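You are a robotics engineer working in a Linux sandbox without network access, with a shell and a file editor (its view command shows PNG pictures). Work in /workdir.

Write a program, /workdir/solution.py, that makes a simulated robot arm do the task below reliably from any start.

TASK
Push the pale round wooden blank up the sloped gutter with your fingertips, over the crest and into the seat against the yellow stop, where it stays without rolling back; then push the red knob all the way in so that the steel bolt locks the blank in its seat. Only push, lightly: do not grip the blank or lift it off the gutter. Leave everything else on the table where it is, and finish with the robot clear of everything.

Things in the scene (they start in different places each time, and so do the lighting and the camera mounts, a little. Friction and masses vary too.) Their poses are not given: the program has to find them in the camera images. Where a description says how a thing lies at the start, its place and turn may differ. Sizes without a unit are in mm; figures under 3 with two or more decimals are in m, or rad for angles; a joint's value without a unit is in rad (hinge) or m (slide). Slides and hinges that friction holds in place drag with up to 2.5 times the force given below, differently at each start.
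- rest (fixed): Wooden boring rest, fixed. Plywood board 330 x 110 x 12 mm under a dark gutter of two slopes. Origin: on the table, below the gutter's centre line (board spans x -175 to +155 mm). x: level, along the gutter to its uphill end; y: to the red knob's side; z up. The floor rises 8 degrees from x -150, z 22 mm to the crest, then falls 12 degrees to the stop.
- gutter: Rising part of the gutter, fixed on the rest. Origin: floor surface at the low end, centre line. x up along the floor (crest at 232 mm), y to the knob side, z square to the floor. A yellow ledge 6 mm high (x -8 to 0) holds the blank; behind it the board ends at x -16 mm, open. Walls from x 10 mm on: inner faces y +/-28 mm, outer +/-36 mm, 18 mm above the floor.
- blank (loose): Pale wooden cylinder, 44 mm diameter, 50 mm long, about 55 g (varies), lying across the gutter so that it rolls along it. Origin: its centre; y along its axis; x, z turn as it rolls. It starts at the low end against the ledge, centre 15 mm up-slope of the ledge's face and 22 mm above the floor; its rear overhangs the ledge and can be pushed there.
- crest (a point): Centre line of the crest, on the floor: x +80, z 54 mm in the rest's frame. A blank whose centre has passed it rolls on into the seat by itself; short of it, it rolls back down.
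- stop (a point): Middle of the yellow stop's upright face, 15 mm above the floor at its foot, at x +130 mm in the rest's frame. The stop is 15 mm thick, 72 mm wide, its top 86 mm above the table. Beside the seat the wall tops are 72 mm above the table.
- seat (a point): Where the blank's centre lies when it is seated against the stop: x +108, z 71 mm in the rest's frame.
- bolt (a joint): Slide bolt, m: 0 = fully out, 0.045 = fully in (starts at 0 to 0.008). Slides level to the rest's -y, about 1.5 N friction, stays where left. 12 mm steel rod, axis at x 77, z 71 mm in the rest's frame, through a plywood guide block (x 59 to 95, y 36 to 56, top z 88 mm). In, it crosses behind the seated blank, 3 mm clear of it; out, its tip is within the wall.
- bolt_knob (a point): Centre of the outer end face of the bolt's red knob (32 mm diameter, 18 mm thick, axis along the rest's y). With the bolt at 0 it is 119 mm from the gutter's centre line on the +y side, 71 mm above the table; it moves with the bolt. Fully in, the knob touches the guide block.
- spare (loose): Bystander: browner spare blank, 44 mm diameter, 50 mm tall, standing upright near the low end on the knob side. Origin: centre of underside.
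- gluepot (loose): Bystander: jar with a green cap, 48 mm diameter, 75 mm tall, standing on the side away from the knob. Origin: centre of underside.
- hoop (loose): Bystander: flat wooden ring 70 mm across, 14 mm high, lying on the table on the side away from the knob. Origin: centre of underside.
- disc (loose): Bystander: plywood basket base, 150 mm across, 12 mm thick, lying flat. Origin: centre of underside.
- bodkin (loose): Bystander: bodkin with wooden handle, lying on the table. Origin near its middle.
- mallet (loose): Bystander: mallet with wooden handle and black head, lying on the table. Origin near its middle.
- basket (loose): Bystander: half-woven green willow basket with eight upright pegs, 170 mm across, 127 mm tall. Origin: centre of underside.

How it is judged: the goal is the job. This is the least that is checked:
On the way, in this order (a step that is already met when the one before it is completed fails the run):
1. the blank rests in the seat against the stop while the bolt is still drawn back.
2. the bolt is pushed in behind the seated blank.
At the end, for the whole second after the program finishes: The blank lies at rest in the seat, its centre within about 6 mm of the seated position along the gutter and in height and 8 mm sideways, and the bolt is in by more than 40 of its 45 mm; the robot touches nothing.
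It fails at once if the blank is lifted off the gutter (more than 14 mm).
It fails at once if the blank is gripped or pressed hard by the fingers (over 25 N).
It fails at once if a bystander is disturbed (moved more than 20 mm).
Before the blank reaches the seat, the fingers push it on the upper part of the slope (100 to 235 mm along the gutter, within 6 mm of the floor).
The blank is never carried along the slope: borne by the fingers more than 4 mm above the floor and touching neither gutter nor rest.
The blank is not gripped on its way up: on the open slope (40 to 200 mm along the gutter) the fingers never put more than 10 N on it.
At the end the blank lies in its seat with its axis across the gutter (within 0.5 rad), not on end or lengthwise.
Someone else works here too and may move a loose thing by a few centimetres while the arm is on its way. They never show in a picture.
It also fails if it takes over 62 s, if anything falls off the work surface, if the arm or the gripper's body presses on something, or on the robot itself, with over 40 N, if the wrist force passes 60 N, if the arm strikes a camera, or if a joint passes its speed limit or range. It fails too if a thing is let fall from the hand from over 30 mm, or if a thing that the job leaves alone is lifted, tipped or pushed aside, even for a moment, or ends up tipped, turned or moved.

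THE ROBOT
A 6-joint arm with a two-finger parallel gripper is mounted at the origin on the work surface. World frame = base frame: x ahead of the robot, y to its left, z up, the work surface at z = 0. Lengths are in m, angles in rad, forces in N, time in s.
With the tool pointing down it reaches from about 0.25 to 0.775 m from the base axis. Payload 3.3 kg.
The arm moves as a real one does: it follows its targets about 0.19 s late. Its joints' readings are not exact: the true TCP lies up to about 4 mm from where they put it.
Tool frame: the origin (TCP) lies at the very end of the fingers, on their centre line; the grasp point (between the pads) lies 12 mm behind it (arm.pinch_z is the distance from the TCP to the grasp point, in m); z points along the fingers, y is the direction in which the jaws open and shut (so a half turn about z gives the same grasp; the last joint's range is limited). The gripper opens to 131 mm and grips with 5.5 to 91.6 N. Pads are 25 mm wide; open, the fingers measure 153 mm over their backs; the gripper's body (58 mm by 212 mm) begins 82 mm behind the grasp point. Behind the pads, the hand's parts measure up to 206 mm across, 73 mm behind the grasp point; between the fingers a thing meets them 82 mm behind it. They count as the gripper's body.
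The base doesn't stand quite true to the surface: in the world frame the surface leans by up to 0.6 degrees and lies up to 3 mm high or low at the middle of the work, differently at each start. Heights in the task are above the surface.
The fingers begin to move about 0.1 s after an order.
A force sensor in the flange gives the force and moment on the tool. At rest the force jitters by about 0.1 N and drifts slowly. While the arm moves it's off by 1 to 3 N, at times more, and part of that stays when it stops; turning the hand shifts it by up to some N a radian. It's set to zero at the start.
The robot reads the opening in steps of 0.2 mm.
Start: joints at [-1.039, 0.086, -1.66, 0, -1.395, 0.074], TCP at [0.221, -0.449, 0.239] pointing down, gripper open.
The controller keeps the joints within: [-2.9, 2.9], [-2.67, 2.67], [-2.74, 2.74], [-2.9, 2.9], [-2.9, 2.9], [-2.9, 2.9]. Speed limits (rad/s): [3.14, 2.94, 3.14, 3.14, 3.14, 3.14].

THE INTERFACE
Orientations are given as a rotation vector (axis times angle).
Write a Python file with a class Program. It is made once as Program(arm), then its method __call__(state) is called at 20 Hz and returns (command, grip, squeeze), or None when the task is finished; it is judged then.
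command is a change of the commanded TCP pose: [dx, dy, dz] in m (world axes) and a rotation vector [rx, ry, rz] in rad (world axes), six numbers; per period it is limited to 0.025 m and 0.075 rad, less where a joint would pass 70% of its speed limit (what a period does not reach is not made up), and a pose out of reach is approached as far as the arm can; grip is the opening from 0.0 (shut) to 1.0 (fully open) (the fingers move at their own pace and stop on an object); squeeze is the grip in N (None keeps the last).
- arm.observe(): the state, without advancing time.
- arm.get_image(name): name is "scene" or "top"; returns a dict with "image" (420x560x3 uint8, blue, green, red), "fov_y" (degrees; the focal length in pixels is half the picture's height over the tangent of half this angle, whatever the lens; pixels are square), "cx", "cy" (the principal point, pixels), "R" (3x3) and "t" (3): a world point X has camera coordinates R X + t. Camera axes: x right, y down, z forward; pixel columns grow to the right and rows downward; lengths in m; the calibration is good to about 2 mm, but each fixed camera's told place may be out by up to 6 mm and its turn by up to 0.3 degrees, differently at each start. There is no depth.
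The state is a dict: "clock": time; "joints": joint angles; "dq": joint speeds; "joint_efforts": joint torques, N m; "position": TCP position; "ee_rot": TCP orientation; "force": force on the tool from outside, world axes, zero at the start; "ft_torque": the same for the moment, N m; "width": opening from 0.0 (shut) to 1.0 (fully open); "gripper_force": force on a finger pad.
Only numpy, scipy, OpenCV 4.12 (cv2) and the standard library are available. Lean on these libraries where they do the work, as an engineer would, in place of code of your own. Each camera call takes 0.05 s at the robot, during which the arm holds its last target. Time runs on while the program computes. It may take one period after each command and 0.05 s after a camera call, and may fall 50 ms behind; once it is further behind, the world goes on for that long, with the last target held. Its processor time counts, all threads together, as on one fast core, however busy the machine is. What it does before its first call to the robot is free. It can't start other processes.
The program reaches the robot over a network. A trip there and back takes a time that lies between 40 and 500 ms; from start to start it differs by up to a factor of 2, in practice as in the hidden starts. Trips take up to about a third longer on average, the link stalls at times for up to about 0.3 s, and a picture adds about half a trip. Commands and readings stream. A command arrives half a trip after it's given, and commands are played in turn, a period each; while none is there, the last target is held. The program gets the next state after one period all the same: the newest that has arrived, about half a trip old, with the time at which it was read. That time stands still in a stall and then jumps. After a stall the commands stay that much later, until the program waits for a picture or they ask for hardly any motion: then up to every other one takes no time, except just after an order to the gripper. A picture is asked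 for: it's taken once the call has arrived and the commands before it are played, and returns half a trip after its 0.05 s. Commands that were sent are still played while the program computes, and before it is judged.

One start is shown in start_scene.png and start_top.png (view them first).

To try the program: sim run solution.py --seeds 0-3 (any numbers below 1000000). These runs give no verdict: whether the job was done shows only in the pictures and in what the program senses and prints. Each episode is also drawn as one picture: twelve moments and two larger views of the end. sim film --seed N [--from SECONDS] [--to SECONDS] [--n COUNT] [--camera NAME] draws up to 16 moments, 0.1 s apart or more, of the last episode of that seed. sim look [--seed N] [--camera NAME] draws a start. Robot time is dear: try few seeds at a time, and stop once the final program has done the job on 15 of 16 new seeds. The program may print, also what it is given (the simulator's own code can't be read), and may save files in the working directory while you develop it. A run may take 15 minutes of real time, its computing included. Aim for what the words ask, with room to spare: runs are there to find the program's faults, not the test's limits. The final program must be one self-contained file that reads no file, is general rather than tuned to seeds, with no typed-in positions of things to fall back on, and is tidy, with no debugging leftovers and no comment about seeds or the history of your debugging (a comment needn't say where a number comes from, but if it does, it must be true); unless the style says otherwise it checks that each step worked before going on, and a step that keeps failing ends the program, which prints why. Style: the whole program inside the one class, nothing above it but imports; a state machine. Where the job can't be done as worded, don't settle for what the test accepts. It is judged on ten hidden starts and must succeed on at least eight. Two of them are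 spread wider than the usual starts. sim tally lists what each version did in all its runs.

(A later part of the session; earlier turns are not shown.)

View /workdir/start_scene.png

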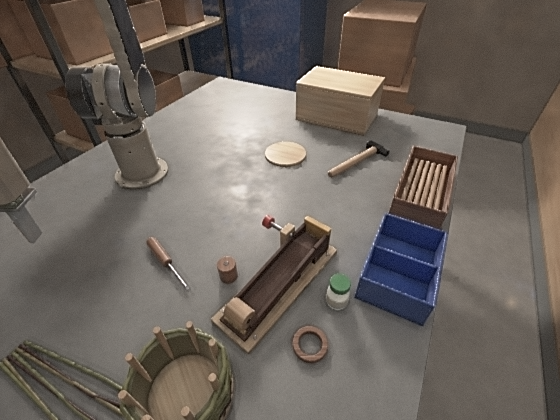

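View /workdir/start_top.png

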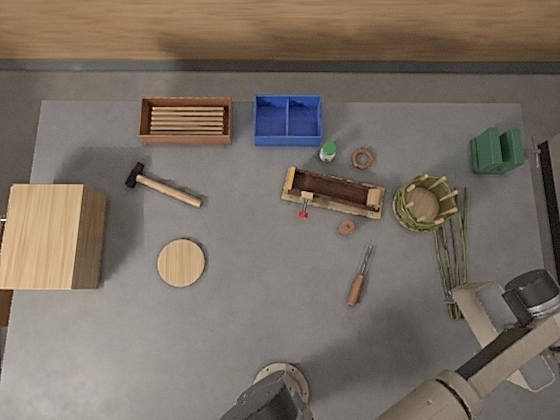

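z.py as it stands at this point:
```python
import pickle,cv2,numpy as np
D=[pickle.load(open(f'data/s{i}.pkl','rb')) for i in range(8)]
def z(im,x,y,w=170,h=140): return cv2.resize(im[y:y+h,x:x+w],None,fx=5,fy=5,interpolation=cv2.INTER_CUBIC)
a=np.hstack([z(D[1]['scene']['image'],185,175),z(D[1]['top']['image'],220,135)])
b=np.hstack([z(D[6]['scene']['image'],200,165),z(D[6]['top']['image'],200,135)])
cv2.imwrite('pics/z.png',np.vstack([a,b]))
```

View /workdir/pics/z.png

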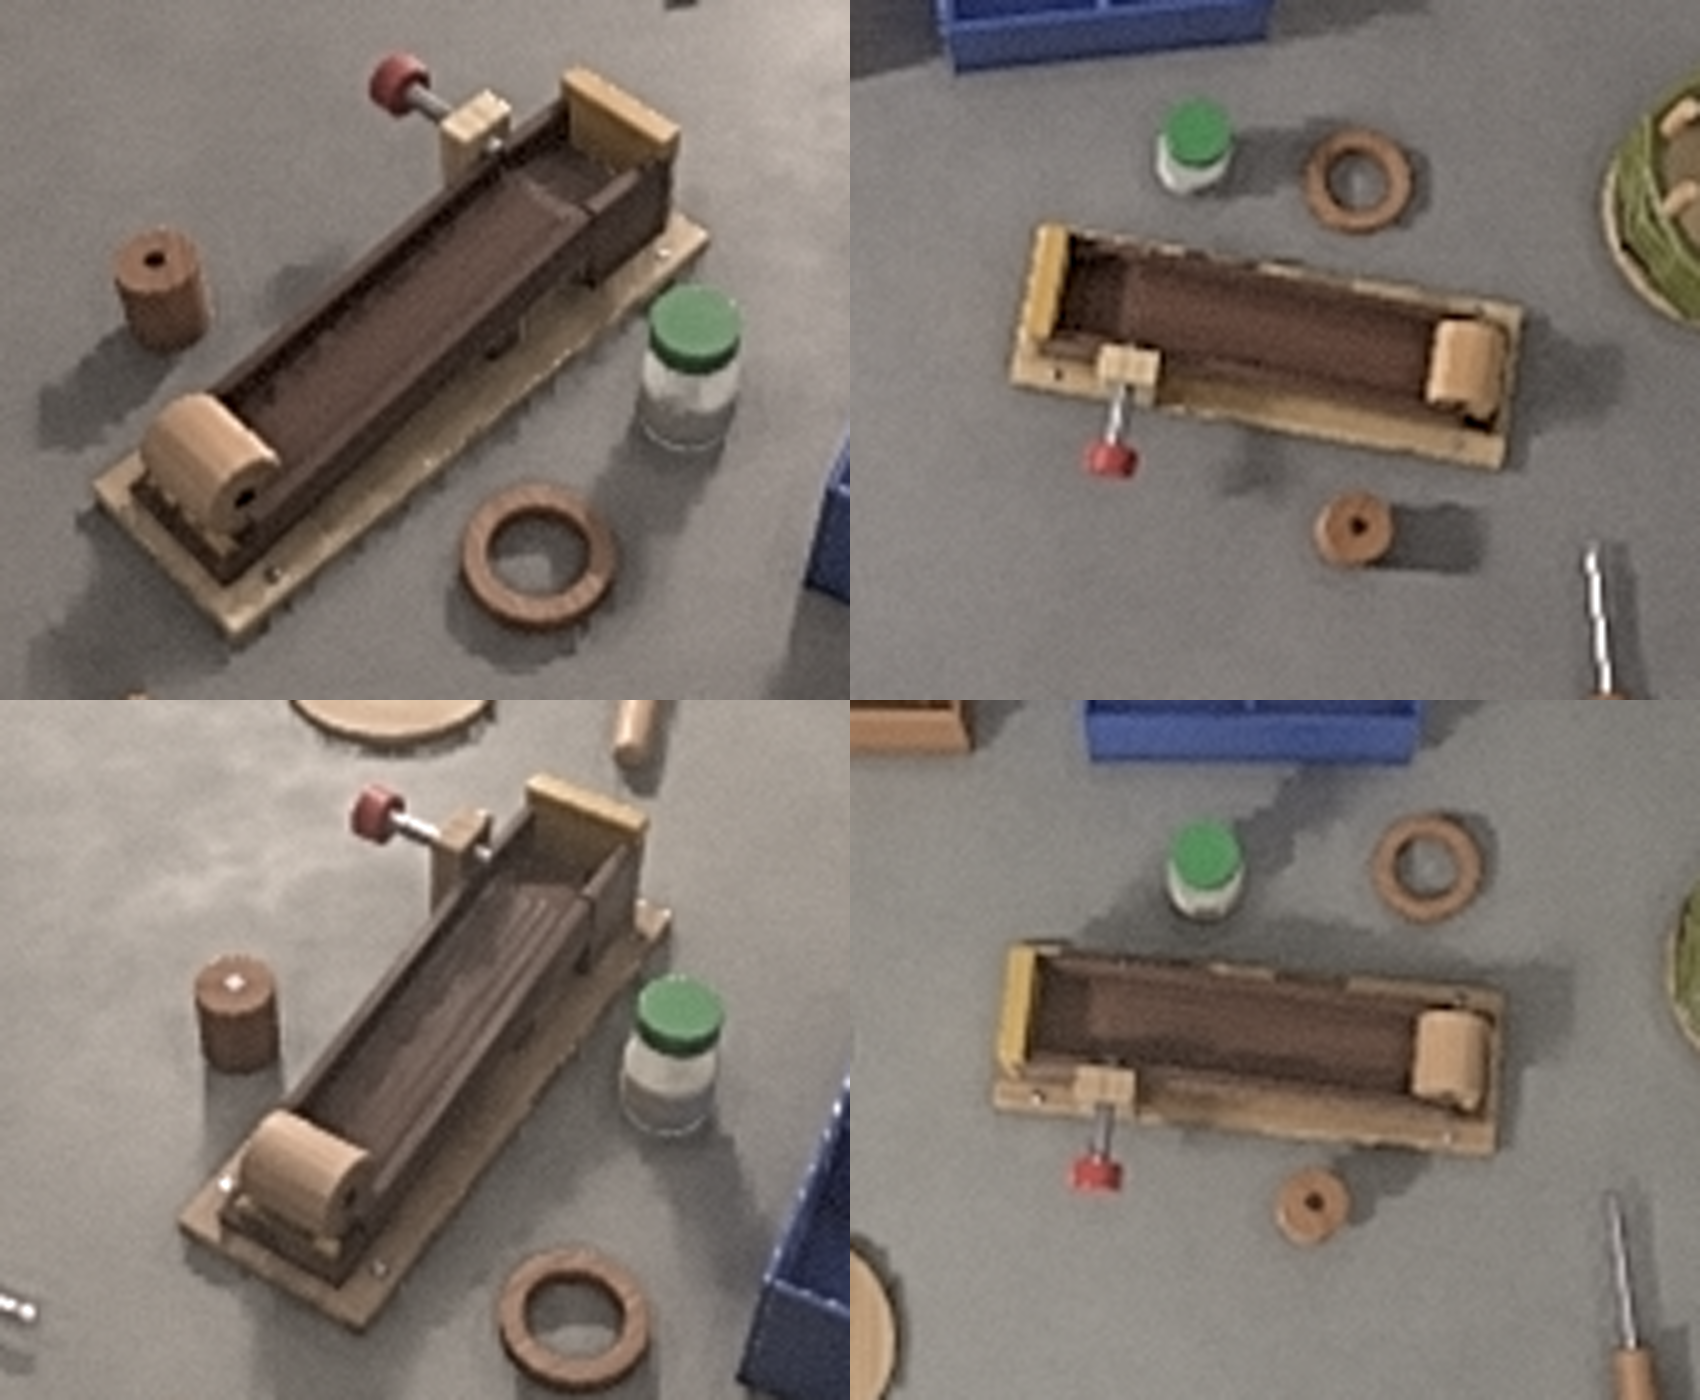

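```bash
cd /workdir; cat > vis.py <<'E'
import cv2
import numpy as np
from scipy.optimize import minimize
from scipy.spatial.transform import Rotation, Slerp


class Program:
    # Geometry of the rest, in its own frame (m, rad).
    SLOPE = np.radians(8)
    FOOT = np.array([-0.150, 0.0, 0.022])
    CREST = np.array([0.080, 0.0, 0.054])
    BLANK_START = np.array([-0.1382, 0.0, 0.0459])
    SEAT = np.array([0.108, 0.0, 0.071])
    KNOB = np.array([0.077, 0.119, 0.071])
    BLANK_RADIUS = 0.022
    STROKE = 0.045
    CAMERAS = ("top", "scene")

    # ---------------------------------------------------------------- vision

    @staticmethod
    def turn(axis, angle):
        return Rotation.from_euler(axis, angle).as_matrix()

    def picture(self, name):
        shot = self.arm.get_image(name)
        image = shot["image"]
        focal = image.shape[0] / 2 / np.tan(np.radians(shot["fov_y"]) / 2)
        K = np.array([[focal, 0, shot["cx"]], [0, focal, shot["cy"]], [0, 0, 1]])
        R = np.asarray(shot["R"])
        return {"lab": cv2.cvtColor(image.astype(np.float32) / 255, cv2.COLOR_BGR2Lab),
                "KR": K @ R, "eye": -R.T @ np.asarray(shot["t"])}

    def from_rest(self, view, pose):
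        """The same picture, its camera expressed in the frame of a rest at (x, y, yaw)."""
        R = self.turn("z", pose[2])
        return {"lab": view["lab"], "KR": view["KR"] @ R,
                "eye": (view["eye"] - [pose[0], pose[1], 0]) @ R}

    @staticmethod
    def project(view, points):
        p = (points - view["eye"]) @ view["KR"].T
        return p[:, :2] / p[:, 2:]

    @staticmethod
    def rays(view, pixels):
        return np.c_[pixels, np.ones(len(pixels))] @ np.linalg.inv(view["KR"]).T

    def on_level(self, view, pixels, height):
        rays = self.rays(view, pixels)
        return view["eye"] + rays * (height - view["eye"][2]) / rays[:, 2:]

    def colours(self, view, points):
        pixels = self.project(view, points).astype(np.float32)
        return cv2.remap(view["lab"], pixels[None], None, cv2.INTER_LINEAR,
                         borderMode=cv2.BORDER_REPLICATE)[0]

    @staticmethod
    def grid(*axes):
        return np.stack(np.meshgrid(*axes), -1).reshape(-1, len(axes))

    def solids(self, bolt):
        """Rest, bolt and waiting blank as convex solids: normals . point <= offsets."""
        def box(low, high, origin=np.zeros(3), slope=0.0):
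            normals = np.r_[np.eye(3), -np.eye(3)] @ self.turn("y", -slope).T
            return normals, np.r_[high, np.negative(low)] / 1000 + normals @ origin

        def roller(centre, radius, length):
            angles = np.linspace(0, 2 * np.pi, 14, endpoint=False)
            normals = np.r_[np.c_[np.cos(angles), 0 * angles, np.sin(angles)],
                            [[0, 1, 0], [0, -1, 0]]]
            return normals, np.r_[[radius] * 14, [length / 2] * 2] + normals @ centre

        rising = (self.FOOT, self.SLOPE)
        return [
            box((-175, -55, 0), (155, 55, 12)),                              # board
            box((-16, -36, -10), (232, 36, 0), *rising),                     # floor
            box((0, -36, -10), (52, 36, 0), self.CREST, np.radians(-12)),
            box((-8, -28, 0), (0, 28, 6), *rising),                          # ledge
            box((10, 28, 0), (232, 36, 18), *rising),                        # walls
            box((10, -36, 0), (232, -28, 18), *rising),
            box((80, 28, 12), (130, 36, 72)),
            box((80, -36, 12), (130, -28, 72)),
            box((130, -36, 12), (145, 36, 86)),                              # stop
            box((59, 36, 12), (95, 56, 88)),                                 # guide block
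            roller(self.BLANK_START, self.BLANK_RADIUS, 0.050),
            roller(self.KNOB - [0, bolt + 0.009, 0], 0.016, 0.018),          # knob
            roller(self.KNOB - [0, bolt + 0.050, 0], 0.006, 0.066),          # rod
        ]

    def visible_faces(self, view, bolt):
        """Ray-cast the model: the points seen on it and on a rim of table, and their faces."""
        corners = self.project(view, self.grid([-0.19, 0.17], [-0.07, 0.13], [0, 0.1]))
        columns, rows = (np.arange(a, b, 0.8) for a, b in zip(corners.min(0), corners.max(0)))
        rays = self.rays(view, self.grid(columns, rows))
        depth = -view["eye"][2] / rays[:, 2]
        face = np.zeros(len(rays), int)
        first = 1
        for normals, offsets in self.solids(bolt):
            along = normals @ rays.T
            cut = (offsets - normals @ view["eye"])[:, None] / (along + 1e-12)
            entries = np.where(along < 0, cut, -np.inf)
            entry = entries.max(0)
            hit = entry < np.minimum(depth, np.where(along >= 0, cut, np.inf).min(0))
            depth[hit] = entry[hit]
            face[hit] = first + entries[:, hit].argmax(0)
            first += len(normals)
        outline = (face > 0).astype(np.uint8).reshape(len(rows), -1)
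        keep = cv2.dilate(outline, np.ones((11, 11), np.uint8)).ravel() > 0
        points = view["eye"] + rays[keep] * depth[keep, None]
        return points, np.unique(face[keep], return_inverse=True)[1]

    def red_spots(self, view):
        """Centres of the red patches of a picture, taken to lie at the knob's height."""
        light, red, yellow = cv2.split(view["lab"])
        mask = (red > 18) & (red > 1.15 * yellow) & (yellow > 0)
        _, _, stats, centres = cv2.connectedComponentsWithStats(mask.astype(np.uint8))
        return self.on_level(view, centres[1:][stats[1:, cv2.CC_STAT_AREA] >= 12], self.KNOB[2])

    def bolt_travel(self, view):
        """How far the bolt is in, from the knob's place on the rest; None if it is hidden."""
        for x, y, _ in self.red_spots(view):
            travel = self.KNOB[1] - 0.009 - y
            if abs(x - self.KNOB[0]) < 0.012 and -0.012 < travel < self.STROKE + 0.012:
                return travel
        return None

    def rough_pose(self, view):
        """Swing the rest about each red patch until its dark and yellowish parts match."""
        floor = self.FOOT + self.grid(np.linspace(0.06, 0.22, 12), [-0.015, 0, 0.015],
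                                      [0]) @ self.turn("y", -self.SLOPE).T
        pale = [self.grid([0.1375], np.linspace(-0.03, 0.03, 7), [0.086]),
                self.grid(np.linspace(-0.16, 0.04, 12), [0.047], [0.012]),
                self.BLANK_START + self.grid([-0.008, 0.008], [-0.018, 0, 0.018], [0.02])]
        best, best_score = None, 15.0
        for spot in self.red_spots(view):
            for yaw in np.radians(np.arange(-180, 180, 1.5)):
                origin = spot - self.turn("z", yaw) @ (self.KNOB - [0, 0.013, 0])
                pose = np.r_[origin[:2], yaw]
                local = self.from_rest(view, pose)
                dark, *bright = (self.colours(local, p).mean(0) @ [1, 0, 1] for p in [floor] + pale)
                score = np.mean(bright) - dark
                if score > best_score:
                    best, best_score = pose, score
        self.dbg = best_score
        return best

    def fit_pose(self, view, pose):
        """Shift and turn the model until each face covers one colour.

        Returns the pose and the share of the colour variance left unexplained."""
        unit = np.array([0.001, 0.001, 0.007])
        for reach in (6.0, 2.0, 1.0):
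            local = self.from_rest(view, pose)
            bolt = np.clip(self.bolt_travel(local) or 0.0, 0, self.STROKE)
            points, face = self.visible_faces(local, bolt)
            area = np.bincount(face)

            def misfit(step):
                lab = self.colours(self.from_rest(view, pose + step * unit), points) * [1, 2, 2]
                lab -= lab.mean(0)
                explained = sum((np.bincount(face, c) ** 2 / area).sum() for c in lab.T)
                return 1 - explained / (lab ** 2).sum()

            simplex = reach * (np.eye(4, 3) - 0.25)
            fit = minimize(misfit, np.zeros(3), method="Nelder-Mead",
                           options={"initial_simplex": simplex, "xatol": 0.1, "maxfev": 120})
            pose = pose + fit.x * unit
        return pose, fit.fun

    def fuse(self, views, poses):
        """The rest's origin and yaw that best agree with both sight lines and the table."""
        middle = np.array([0, 0, 0.04])
        A = np.diag([0, 0, 1 / 0.002 ** 2])
        b = A @ middle
        for name, pose in poses.items():
            point = middle + [pose[0], pose[1], 0]
            sight = point - views[name]["eye"]
            variance = 0.0025 ** 2 + 0.002 ** 2 * (sight @ sight)
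            weight = (np.eye(3) - np.outer(sight, sight) / (sight @ sight)) / variance
            A, b = A + weight, b + weight @ point
        return np.linalg.solve(A, b) - middle, np.mean([pose[2] for pose in poses.values()])
E
cat > tv.py <<'E'
import pickle,cv2,numpy as np,time,sys,glob
from vis import Program
class A:
    def get_image(s,n): return s.d[n]
tiles=[]
for f in sorted(glob.glob('data/s*.pkl')):
    p=Program(); p.arm=A(); p.arm.d=pickle.load(open(f,'rb'))
    t=time.process_time()
    V={n:p.picture(n) for n in p.CAMERAS}
    r=p.rough_pose(V['top']); P={}; q=r;F=[]
    for n in p.CAMERAS:
        q,m=p.fit_pose(V[n],q); P[n]=q;F.append(round(m,2))
    o,y=p.fuse(V,P)
    u=np.array([1000,1000,57.3])
    print(f,round(p.dbg),np.round((r-P['top'])*u,1),np.round((P['scene']-P['top'])*u,1),F,np.round(o*1000,1),round(y*57.3,1),[round(1000*p.bolt_travel(p.from_rest(V[n],P[n])),1) for n in P],round(time.process_time()-t,2))
    for n in P:
        L=p.from_rest(V[n],P[n]); c=p.project(L,np.array([[0,.02,.04]]))[0].astype(int)-[75,65]
        im=cv2.resize(p.arm.d[n]['image'][c[1]:c[1]+140,c[0]:c[0]+150],None,fx=3,fy=3,interpolation=cv2.INTER_CUBIC)
        for (x0,x1,y0,y1,z0,z1) in[(-175,155,-55,55,12,12),(130,145,-36,36,86,86),(59,95,36,56,88,88),(-142.6,77.2,-28,28,41.2,72.1)]:
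            px=(p.project(L,np.array([[x0,y0,z0],[x1,y0,z1],[x1,y1,z1],[x0,y1,z0]])/1000)-c+.5)*3-.5
            cv2.polylines(im,[np.int32(px*16)],True,(255,255,0),1,cv2.LINE_AA,4)
        tiles.append(im)
cv2.imwrite('pics/z.png',np.vstack([np.hstack(tiles[i:i+4]) for i in range(0,16,4)]))
E
OMP_NUM_THREADS=1 python3 tv.py
```

View /workdir/pics/z.png

```text
data/s0.pkl 55 [-2.1 -1.4 -0.6] [  6.8 -11.5   0. ] [np.float64(0.3), np.float64(0.34)] [527.9  71.4  -1.6] 93.6 [np.float64(2.6), np.float64(-1.4)] 0.38
data/s1.pkl 46 [ 2.6 -0.6 -0.1] [-4.8 -0.6  0.6] [np.float64(0.2), np.float64(0.29)] [ 5.746e+02 -9.130e+01  4.000e-01] 73.9 [np.float64(6.8), np.float64(-4.2)] 0.31
data/s2.pkl 45 [-0.1 -1.5 -0.3] [ 2.1 -0.5  0. ] [np.float64(0.21), np.float64(0.24)] [ 5.589e+02  2.270e+01 -2.000e-01] 93.3 [np.float64(4.2), np.float64(-1.9)] 0.26
Traceback (most recent call last):
  File "/workdir/tv.py", line 15, in <module>
    print(f,round(p.dbg),np.round((r-P['top'])*u,1),np.round((P['scene']-P['top'])*u,1),F,np.round(o*1000,1),round(y*57.3,1),[round(1000*p.bolt_travel(p.from_rest(V[n],P[n])),1) for n in P],round(time.process_time()-t,2))
                                                                                                                                    ~~~~^~~~~~~~~~~~~~~~~~~~~~~~~~~~~~~~~~~~~~
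TypeError: unsupported operand type(s) for *: 'int' and 'NoneType'
```

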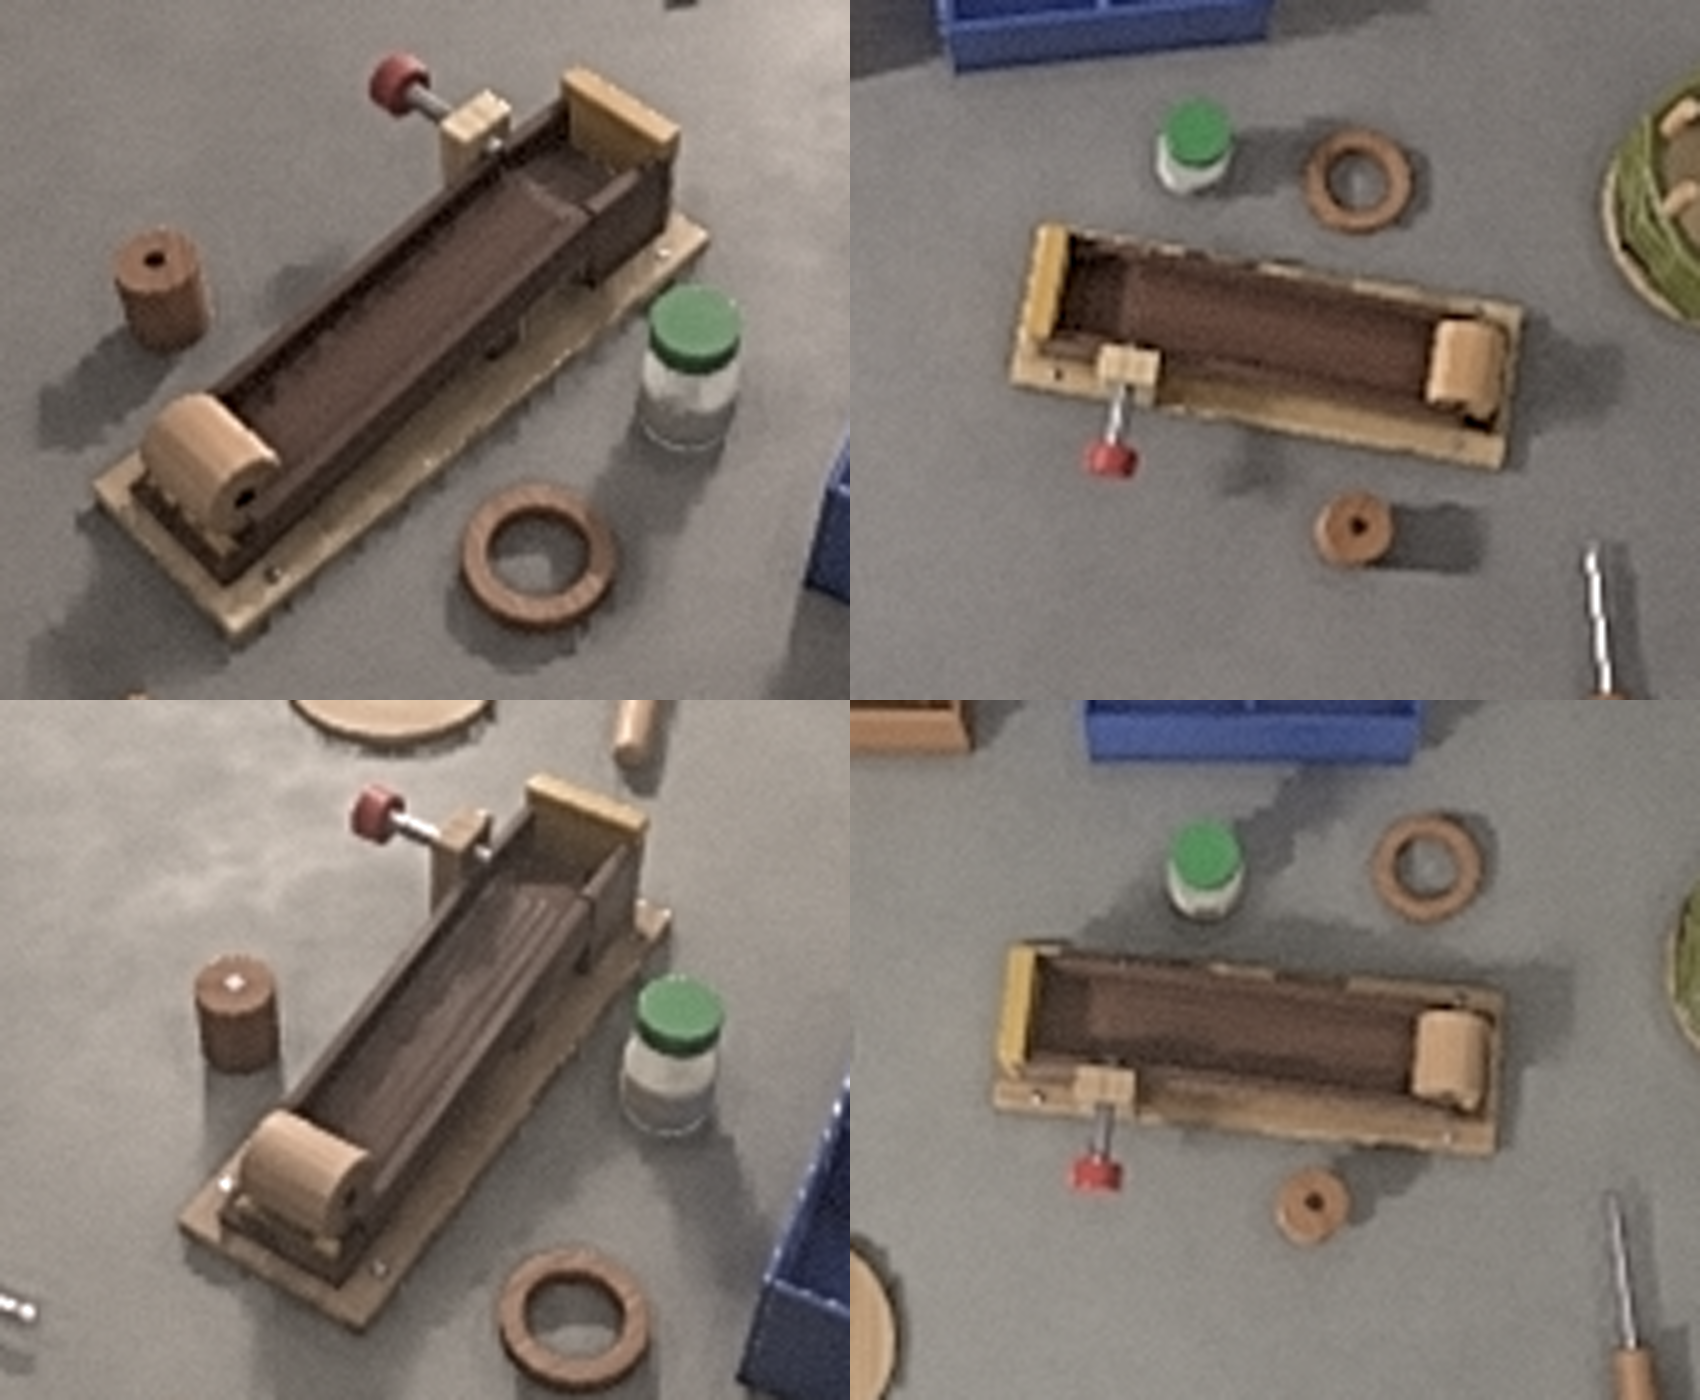

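```bash
cd /workdir; python3 - <<'E'
s=open('vis.py').read()
s=s.replace("def fit_pose(self, view, pose):","def fit_pose(self, view, pose, bolt):").replace("""            local = self.from_rest(view, pose)
            bolt = np.clip(self.bolt_travel(local) or 0.0, 0, self.STROKE)
            points, face = self.visible_faces(local, bolt)
""","""            points, face = self.visible_faces(self.from_rest(view, pose), bolt)
""")
open('vis.py','w').write(s)
s=open('tv.py').read()
s=s.replace("    for n in p.CAMERAS:\n","    q,m=p.fit_pose(V['top'],q,.004); b=p.bolt_travel(p.from_rest(V['top'],q))\n    for n in p.CAMERAS:\n").replace("V[n],q)","V[n],q,b)").replace("[round(1000*p.bolt_travel(p.from_rest(V[n],P[n])),1) for n in P]","round(b*1000,1)").replace("tiles=[]","tiles=[];np.set_printoptions(suppress=True)").replace(",F,",",np.array(F),")
open('tv.py','w').write(s)
E
OMP_NUM_THREADS=1 python3 tv.py
```

View /workdir/pics/z.png

```text
data/s0.pkl 55 [-2.  -1.4 -0.6] [  6.8 -11.6   0. ] [0.3  0.33] [527.8  71.4  -1.6] 93.7 2.8 0.45
data/s1.pkl 46 [ 2.4 -0.6 -0.1] [-5.2 -0.5  0.7] [0.19 0.28] [574.6 -91.2   0.4] 73.9 6.2 0.4
data/s2.pkl 45 [-0.1 -1.5 -0.3] [ 2.  -0.5  0.1] [0.21 0.23] [558.8  22.7  -0.2] 93.4 4.1 0.32
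data/s3.pkl 53 [ 0.2 -0.6 -0.7] [-10.3   3.4   0.2] [0.18 0.34] [529.4  84.7   1.1] 93.8 4.9 0.32
data/s4.pkl 45 [ 5.4 -1.4 -0.1] [ 3.5 -3.6  0.5] [0.28 0.26] [558.  -73.8  -0.7] 81.4 8.9 0.37
data/s5.pkl 46 [4.2 1.  0.3] [0.9 6.  0.6] [0.22 0.34] [627.4   4.1   0.5] 73.5 6.3 0.38
data/s6.pkl 44 [ 4.1 -0.8 -1.2] [1.8 4.9 0.1] [0.26 0.4 ] [585.2 -10.1   0.3] 85.3 8.1 0.33
data/s7.pkl 51 [1.9 1.6 0.3] [0.6 3.7 0.3] [0.19 0.32] [566.9 -27.8   0.3] 79.4 4.6 0.38
```

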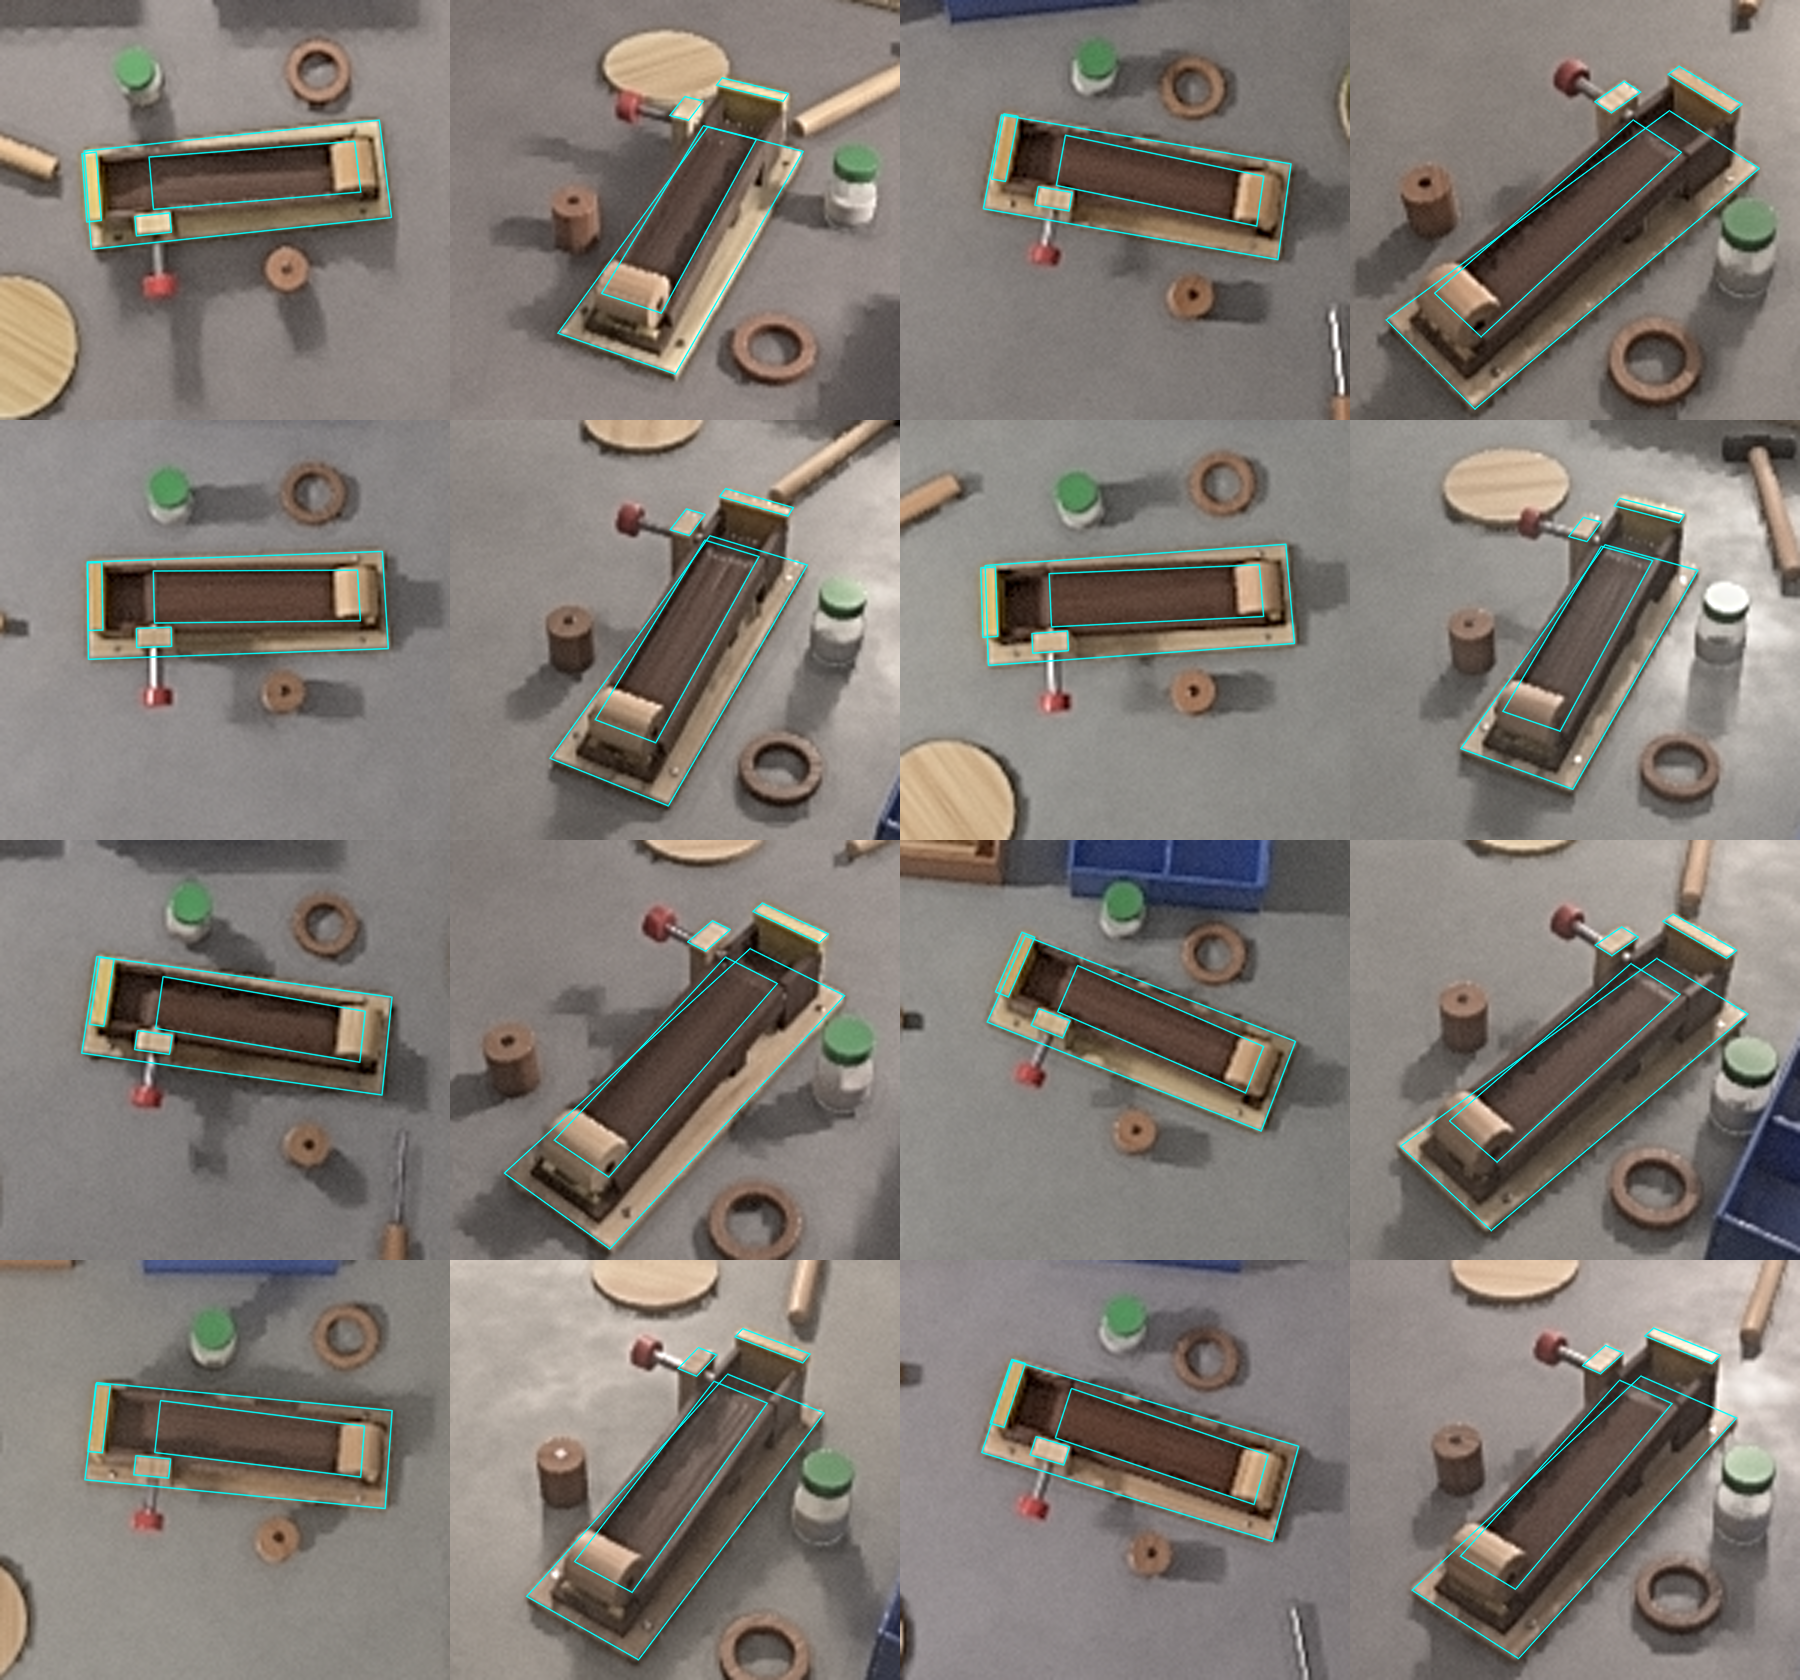

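```bash
cd /workdir; (echo "import pickle"; cat vis.py; cat <<'E'

    def __init__(s, arm):
        s.arm=arm; s.g=s.run(); s.grip=0.; s.sq=10.
    def __call__(s, st):
        s.st=st
        c=next(s.g,None)
        return None if c is None else (c,s.grip,s.sq)
    def step(s,p,R):
        c=np.r_[p-s.p,(R*s.R.inv()).as_rotvec()]; s.p,s.R=p,R; return c
    def move(s,p,R,T):
        p0=s.p; sl=Slerp([0,1],Rotation.concatenate([s.R,R])); n=int(T*20)
        for i in range(1,n+1):
            u=(1-np.cos(np.pi*i/n))/2
            yield s.step(p0+u*(p-p0),sl(u))
    def wait(s,T):
        for i in range(int(T*20)): yield np.zeros(6)
    def log(s,tag):
        st=s.st
        print(tag,round(st['clock'],2),np.round((s.p-s.o)@s.Rr*1000,1),np.round((st['position']-s.o)@s.Rr*1000,1),np.round(st['force']@s.Rr,1),round(st['width']*131,1),round(st['gripper_force'],1))
    def probe(s,d,v,tag):
        f0=s.st['force'].copy(); d=s.Rr@d
        for i in range(200):
            yield s.step(s.p+d*v/20,s.R)
            f=-(s.st['force']-f0)@d
            if i%10==0 or f>1.5: s.log(tag)
            if f>8: break
        for i in range(5):
            yield from s.wait(.1); s.log('hold')
    def run(s):
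        np.set_printoptions(suppress=True)
        s.p=s.st['position'].copy(); s.R=Rotation.from_rotvec(s.st['ee_rot'])
        V={n:s.picture(n) for n in s.CAMERAS}; q=s.rough_pose(V['top']);P={}
        for n in s.CAMERAS: q,m=s.fit_pose(V[n],q,.004); P[n]=q
        s.o,y=s.fuse(V,P); s.Rr=s.turn('z',y)
        W=lambda *a: s.o+s.Rr@np.array(a)/1000
        down=lambda a: Rotation.from_euler('xz',[np.pi,a])
        ims=[]
        yield from s.move(np.array([.62,-.36,.42]),down(-.66),2.5); yield from s.wait(.6)
        ims.append(s.arm.get_image('scene'))
        yield from s.move(np.array([.62,-.36,.42]),down(-.66-1.57),2); yield from s.wait(.6)
        ims.append(s.arm.get_image('scene'))
        R=down(y-np.pi)
        yield from s.move(W(77,46,200),R,2.5)
        yield from s.move(W(77,46,100),R,1.5)
        for i in range(5):
            yield from s.wait(.2); s.log('settle')
        print(s.st['joints'])
        yield from s.probe([0,0,-1],.004,'z')
        ims+= [s.arm.get_image(n) for n in s.CAMERAS]
        yield from s.move(W(77,46,110),R,.8)
        yield from s.move(W(0,10,110),R,1)
        yield from s.move(W(0,5,53),R,1);yield from s.wait(.8)
        yield from s.probe([0,1,0],.004,'y')
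        yield from s.move(s.p-s.Rr[:,1]*.004,R,.5);yield from s.wait(.5)
        s.sq=6.
        for i in range(50):
            s.grip+=.3/131; yield np.zeros(6)
            if i%3==0:s.log('open')
            if np.linalg.norm(s.st['force'])>25:break
        s.grip=0
        yield from s.wait(.5)
        yield from s.move(W(0,0,200),R,1.5)
        pickle.dump(ims,open('/workdir/data/ex.pkl','wb'))
E
) > ex.py; sim run ex.py --seeds 2; python3 -c "
import pickle,cv2,numpy as np
I=[i['image'] for i in pickle.load(open('data/ex.pkl','rb'))]
cv2.imwrite('pics/z.png',cv2.resize(np.vstack([np.hstack(I[:2]),np.hstack(I[2:])]),None,fx=1.6,fy=1.6,interpolation=cv2.INTER_CUBIC))"
```

View /workdir/pics/z.png

```text
seed 2: stopped at 7.77 s: the arm or the gripper's body pressed on something with over 40 N (7.77 s, 0.28 s of it while the program computed)
  peaks (forces smoothed over 0.04 s; joint_speed as a share of its limit): {'wrist_N': 45.28, 'joint_speed': 0.48}
seed 2 drawn, picture: /workdir/pics/film_9_2.png
1 run
Traceback (most recent call last):
  File "<string>", line 3, in <module>
    I=[i['image'] for i in pickle.load(open('data/ex.pkl','rb'))]
                                       ~~~~^^^^^^^^^^^^^^^^^^^^
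FileNotFoundError: [Errno 2] No such file or directory: 'data/ex.pkl'
```

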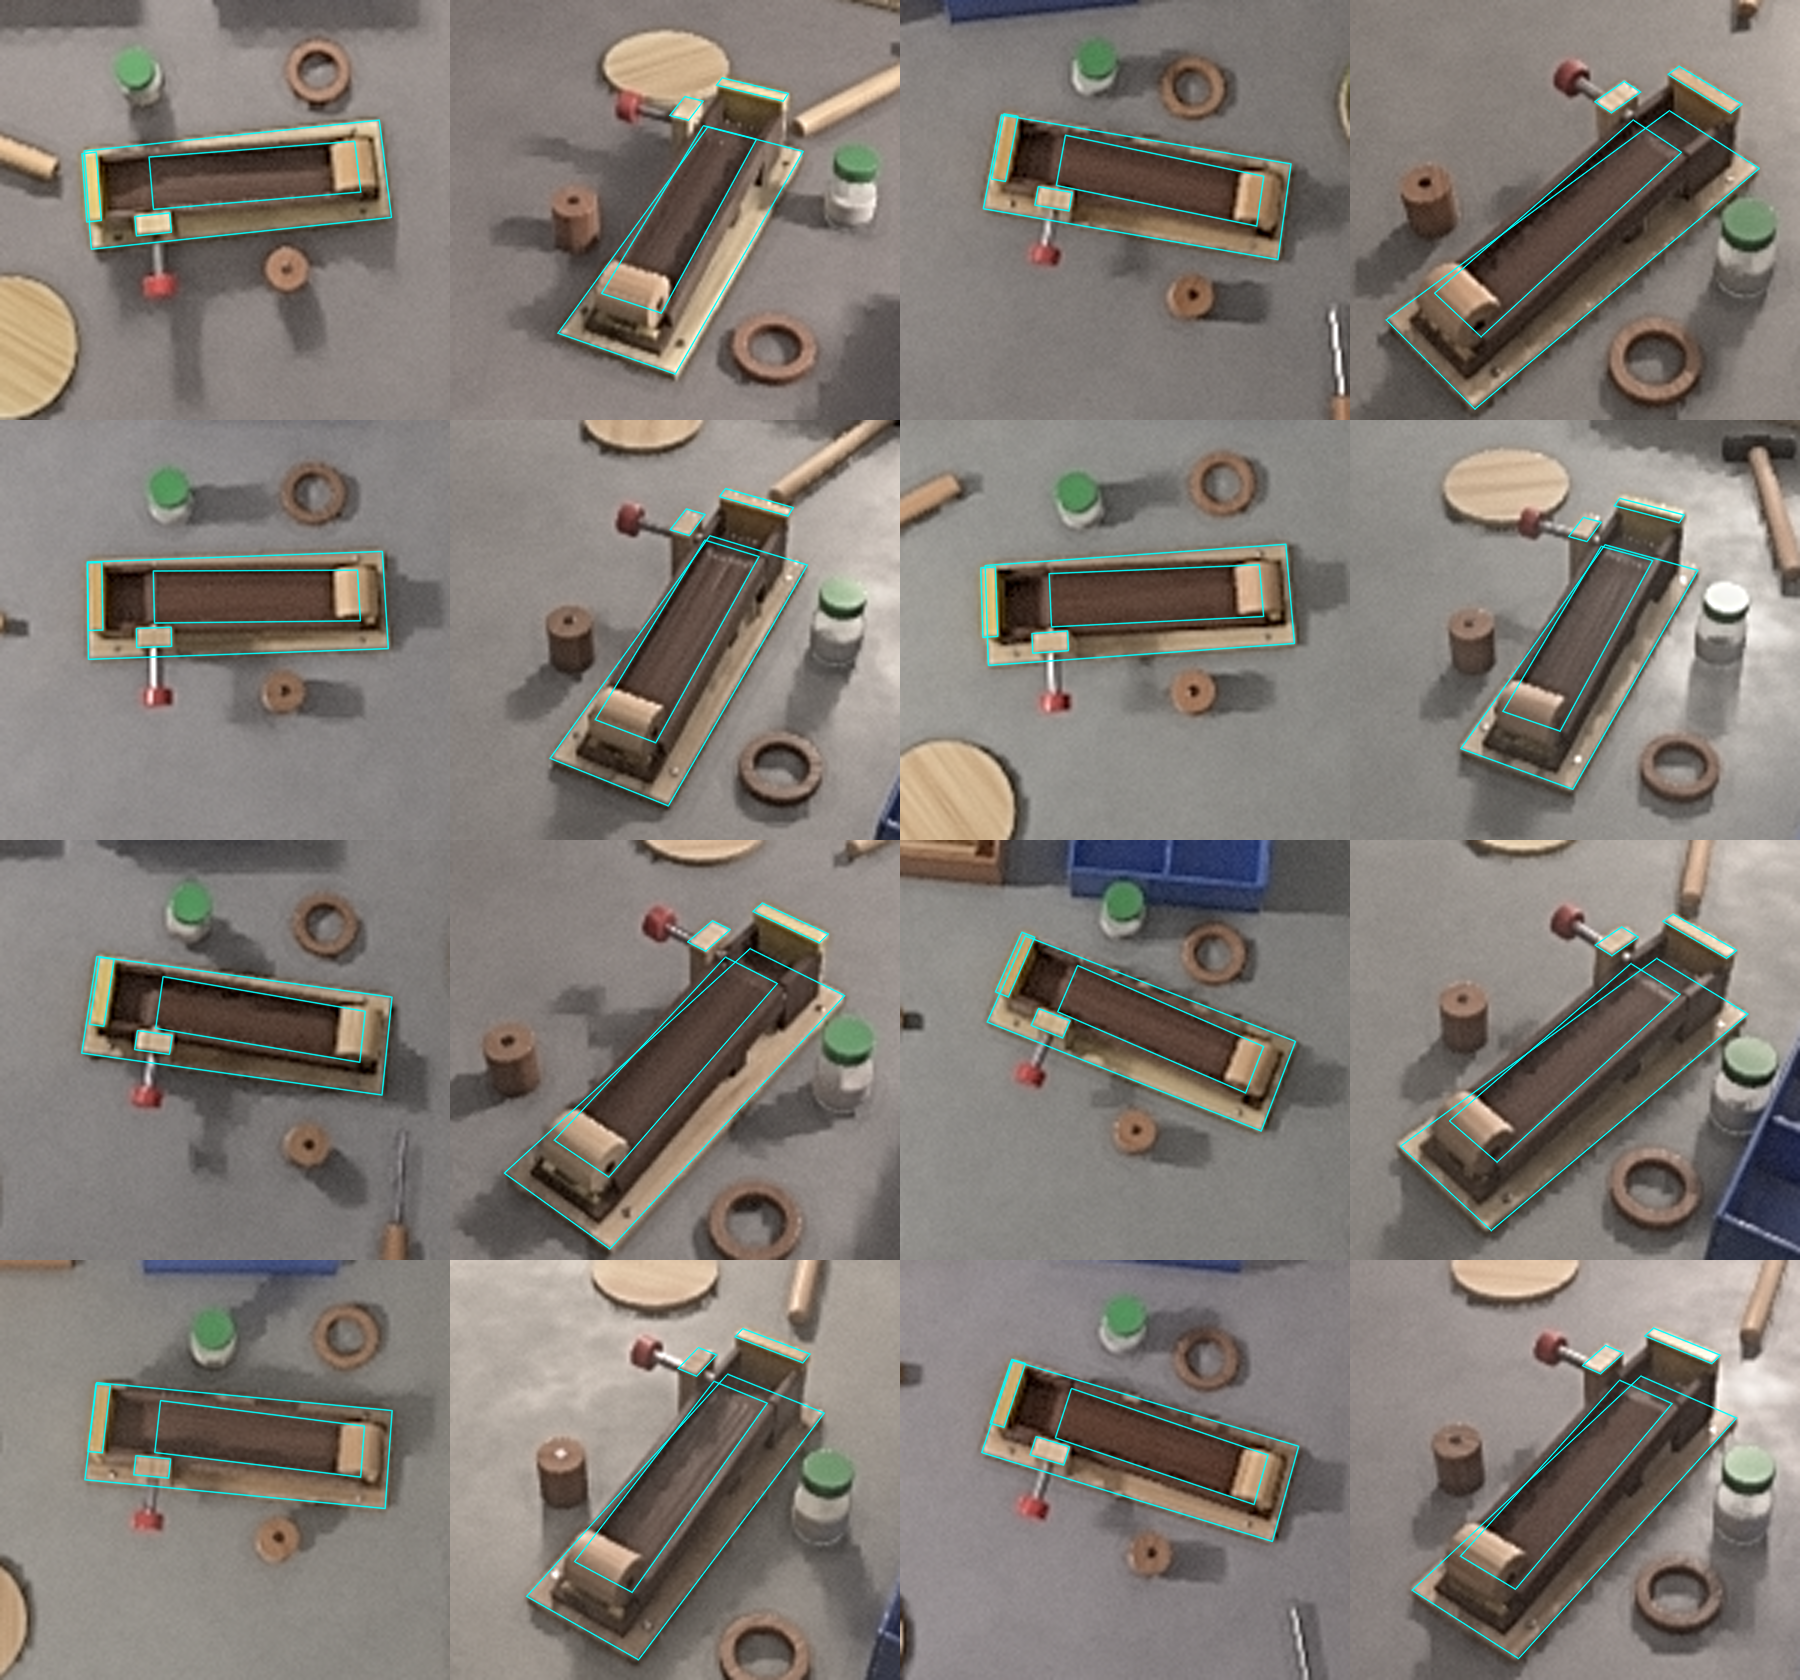

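View /workdir/pics/film_9_2.png

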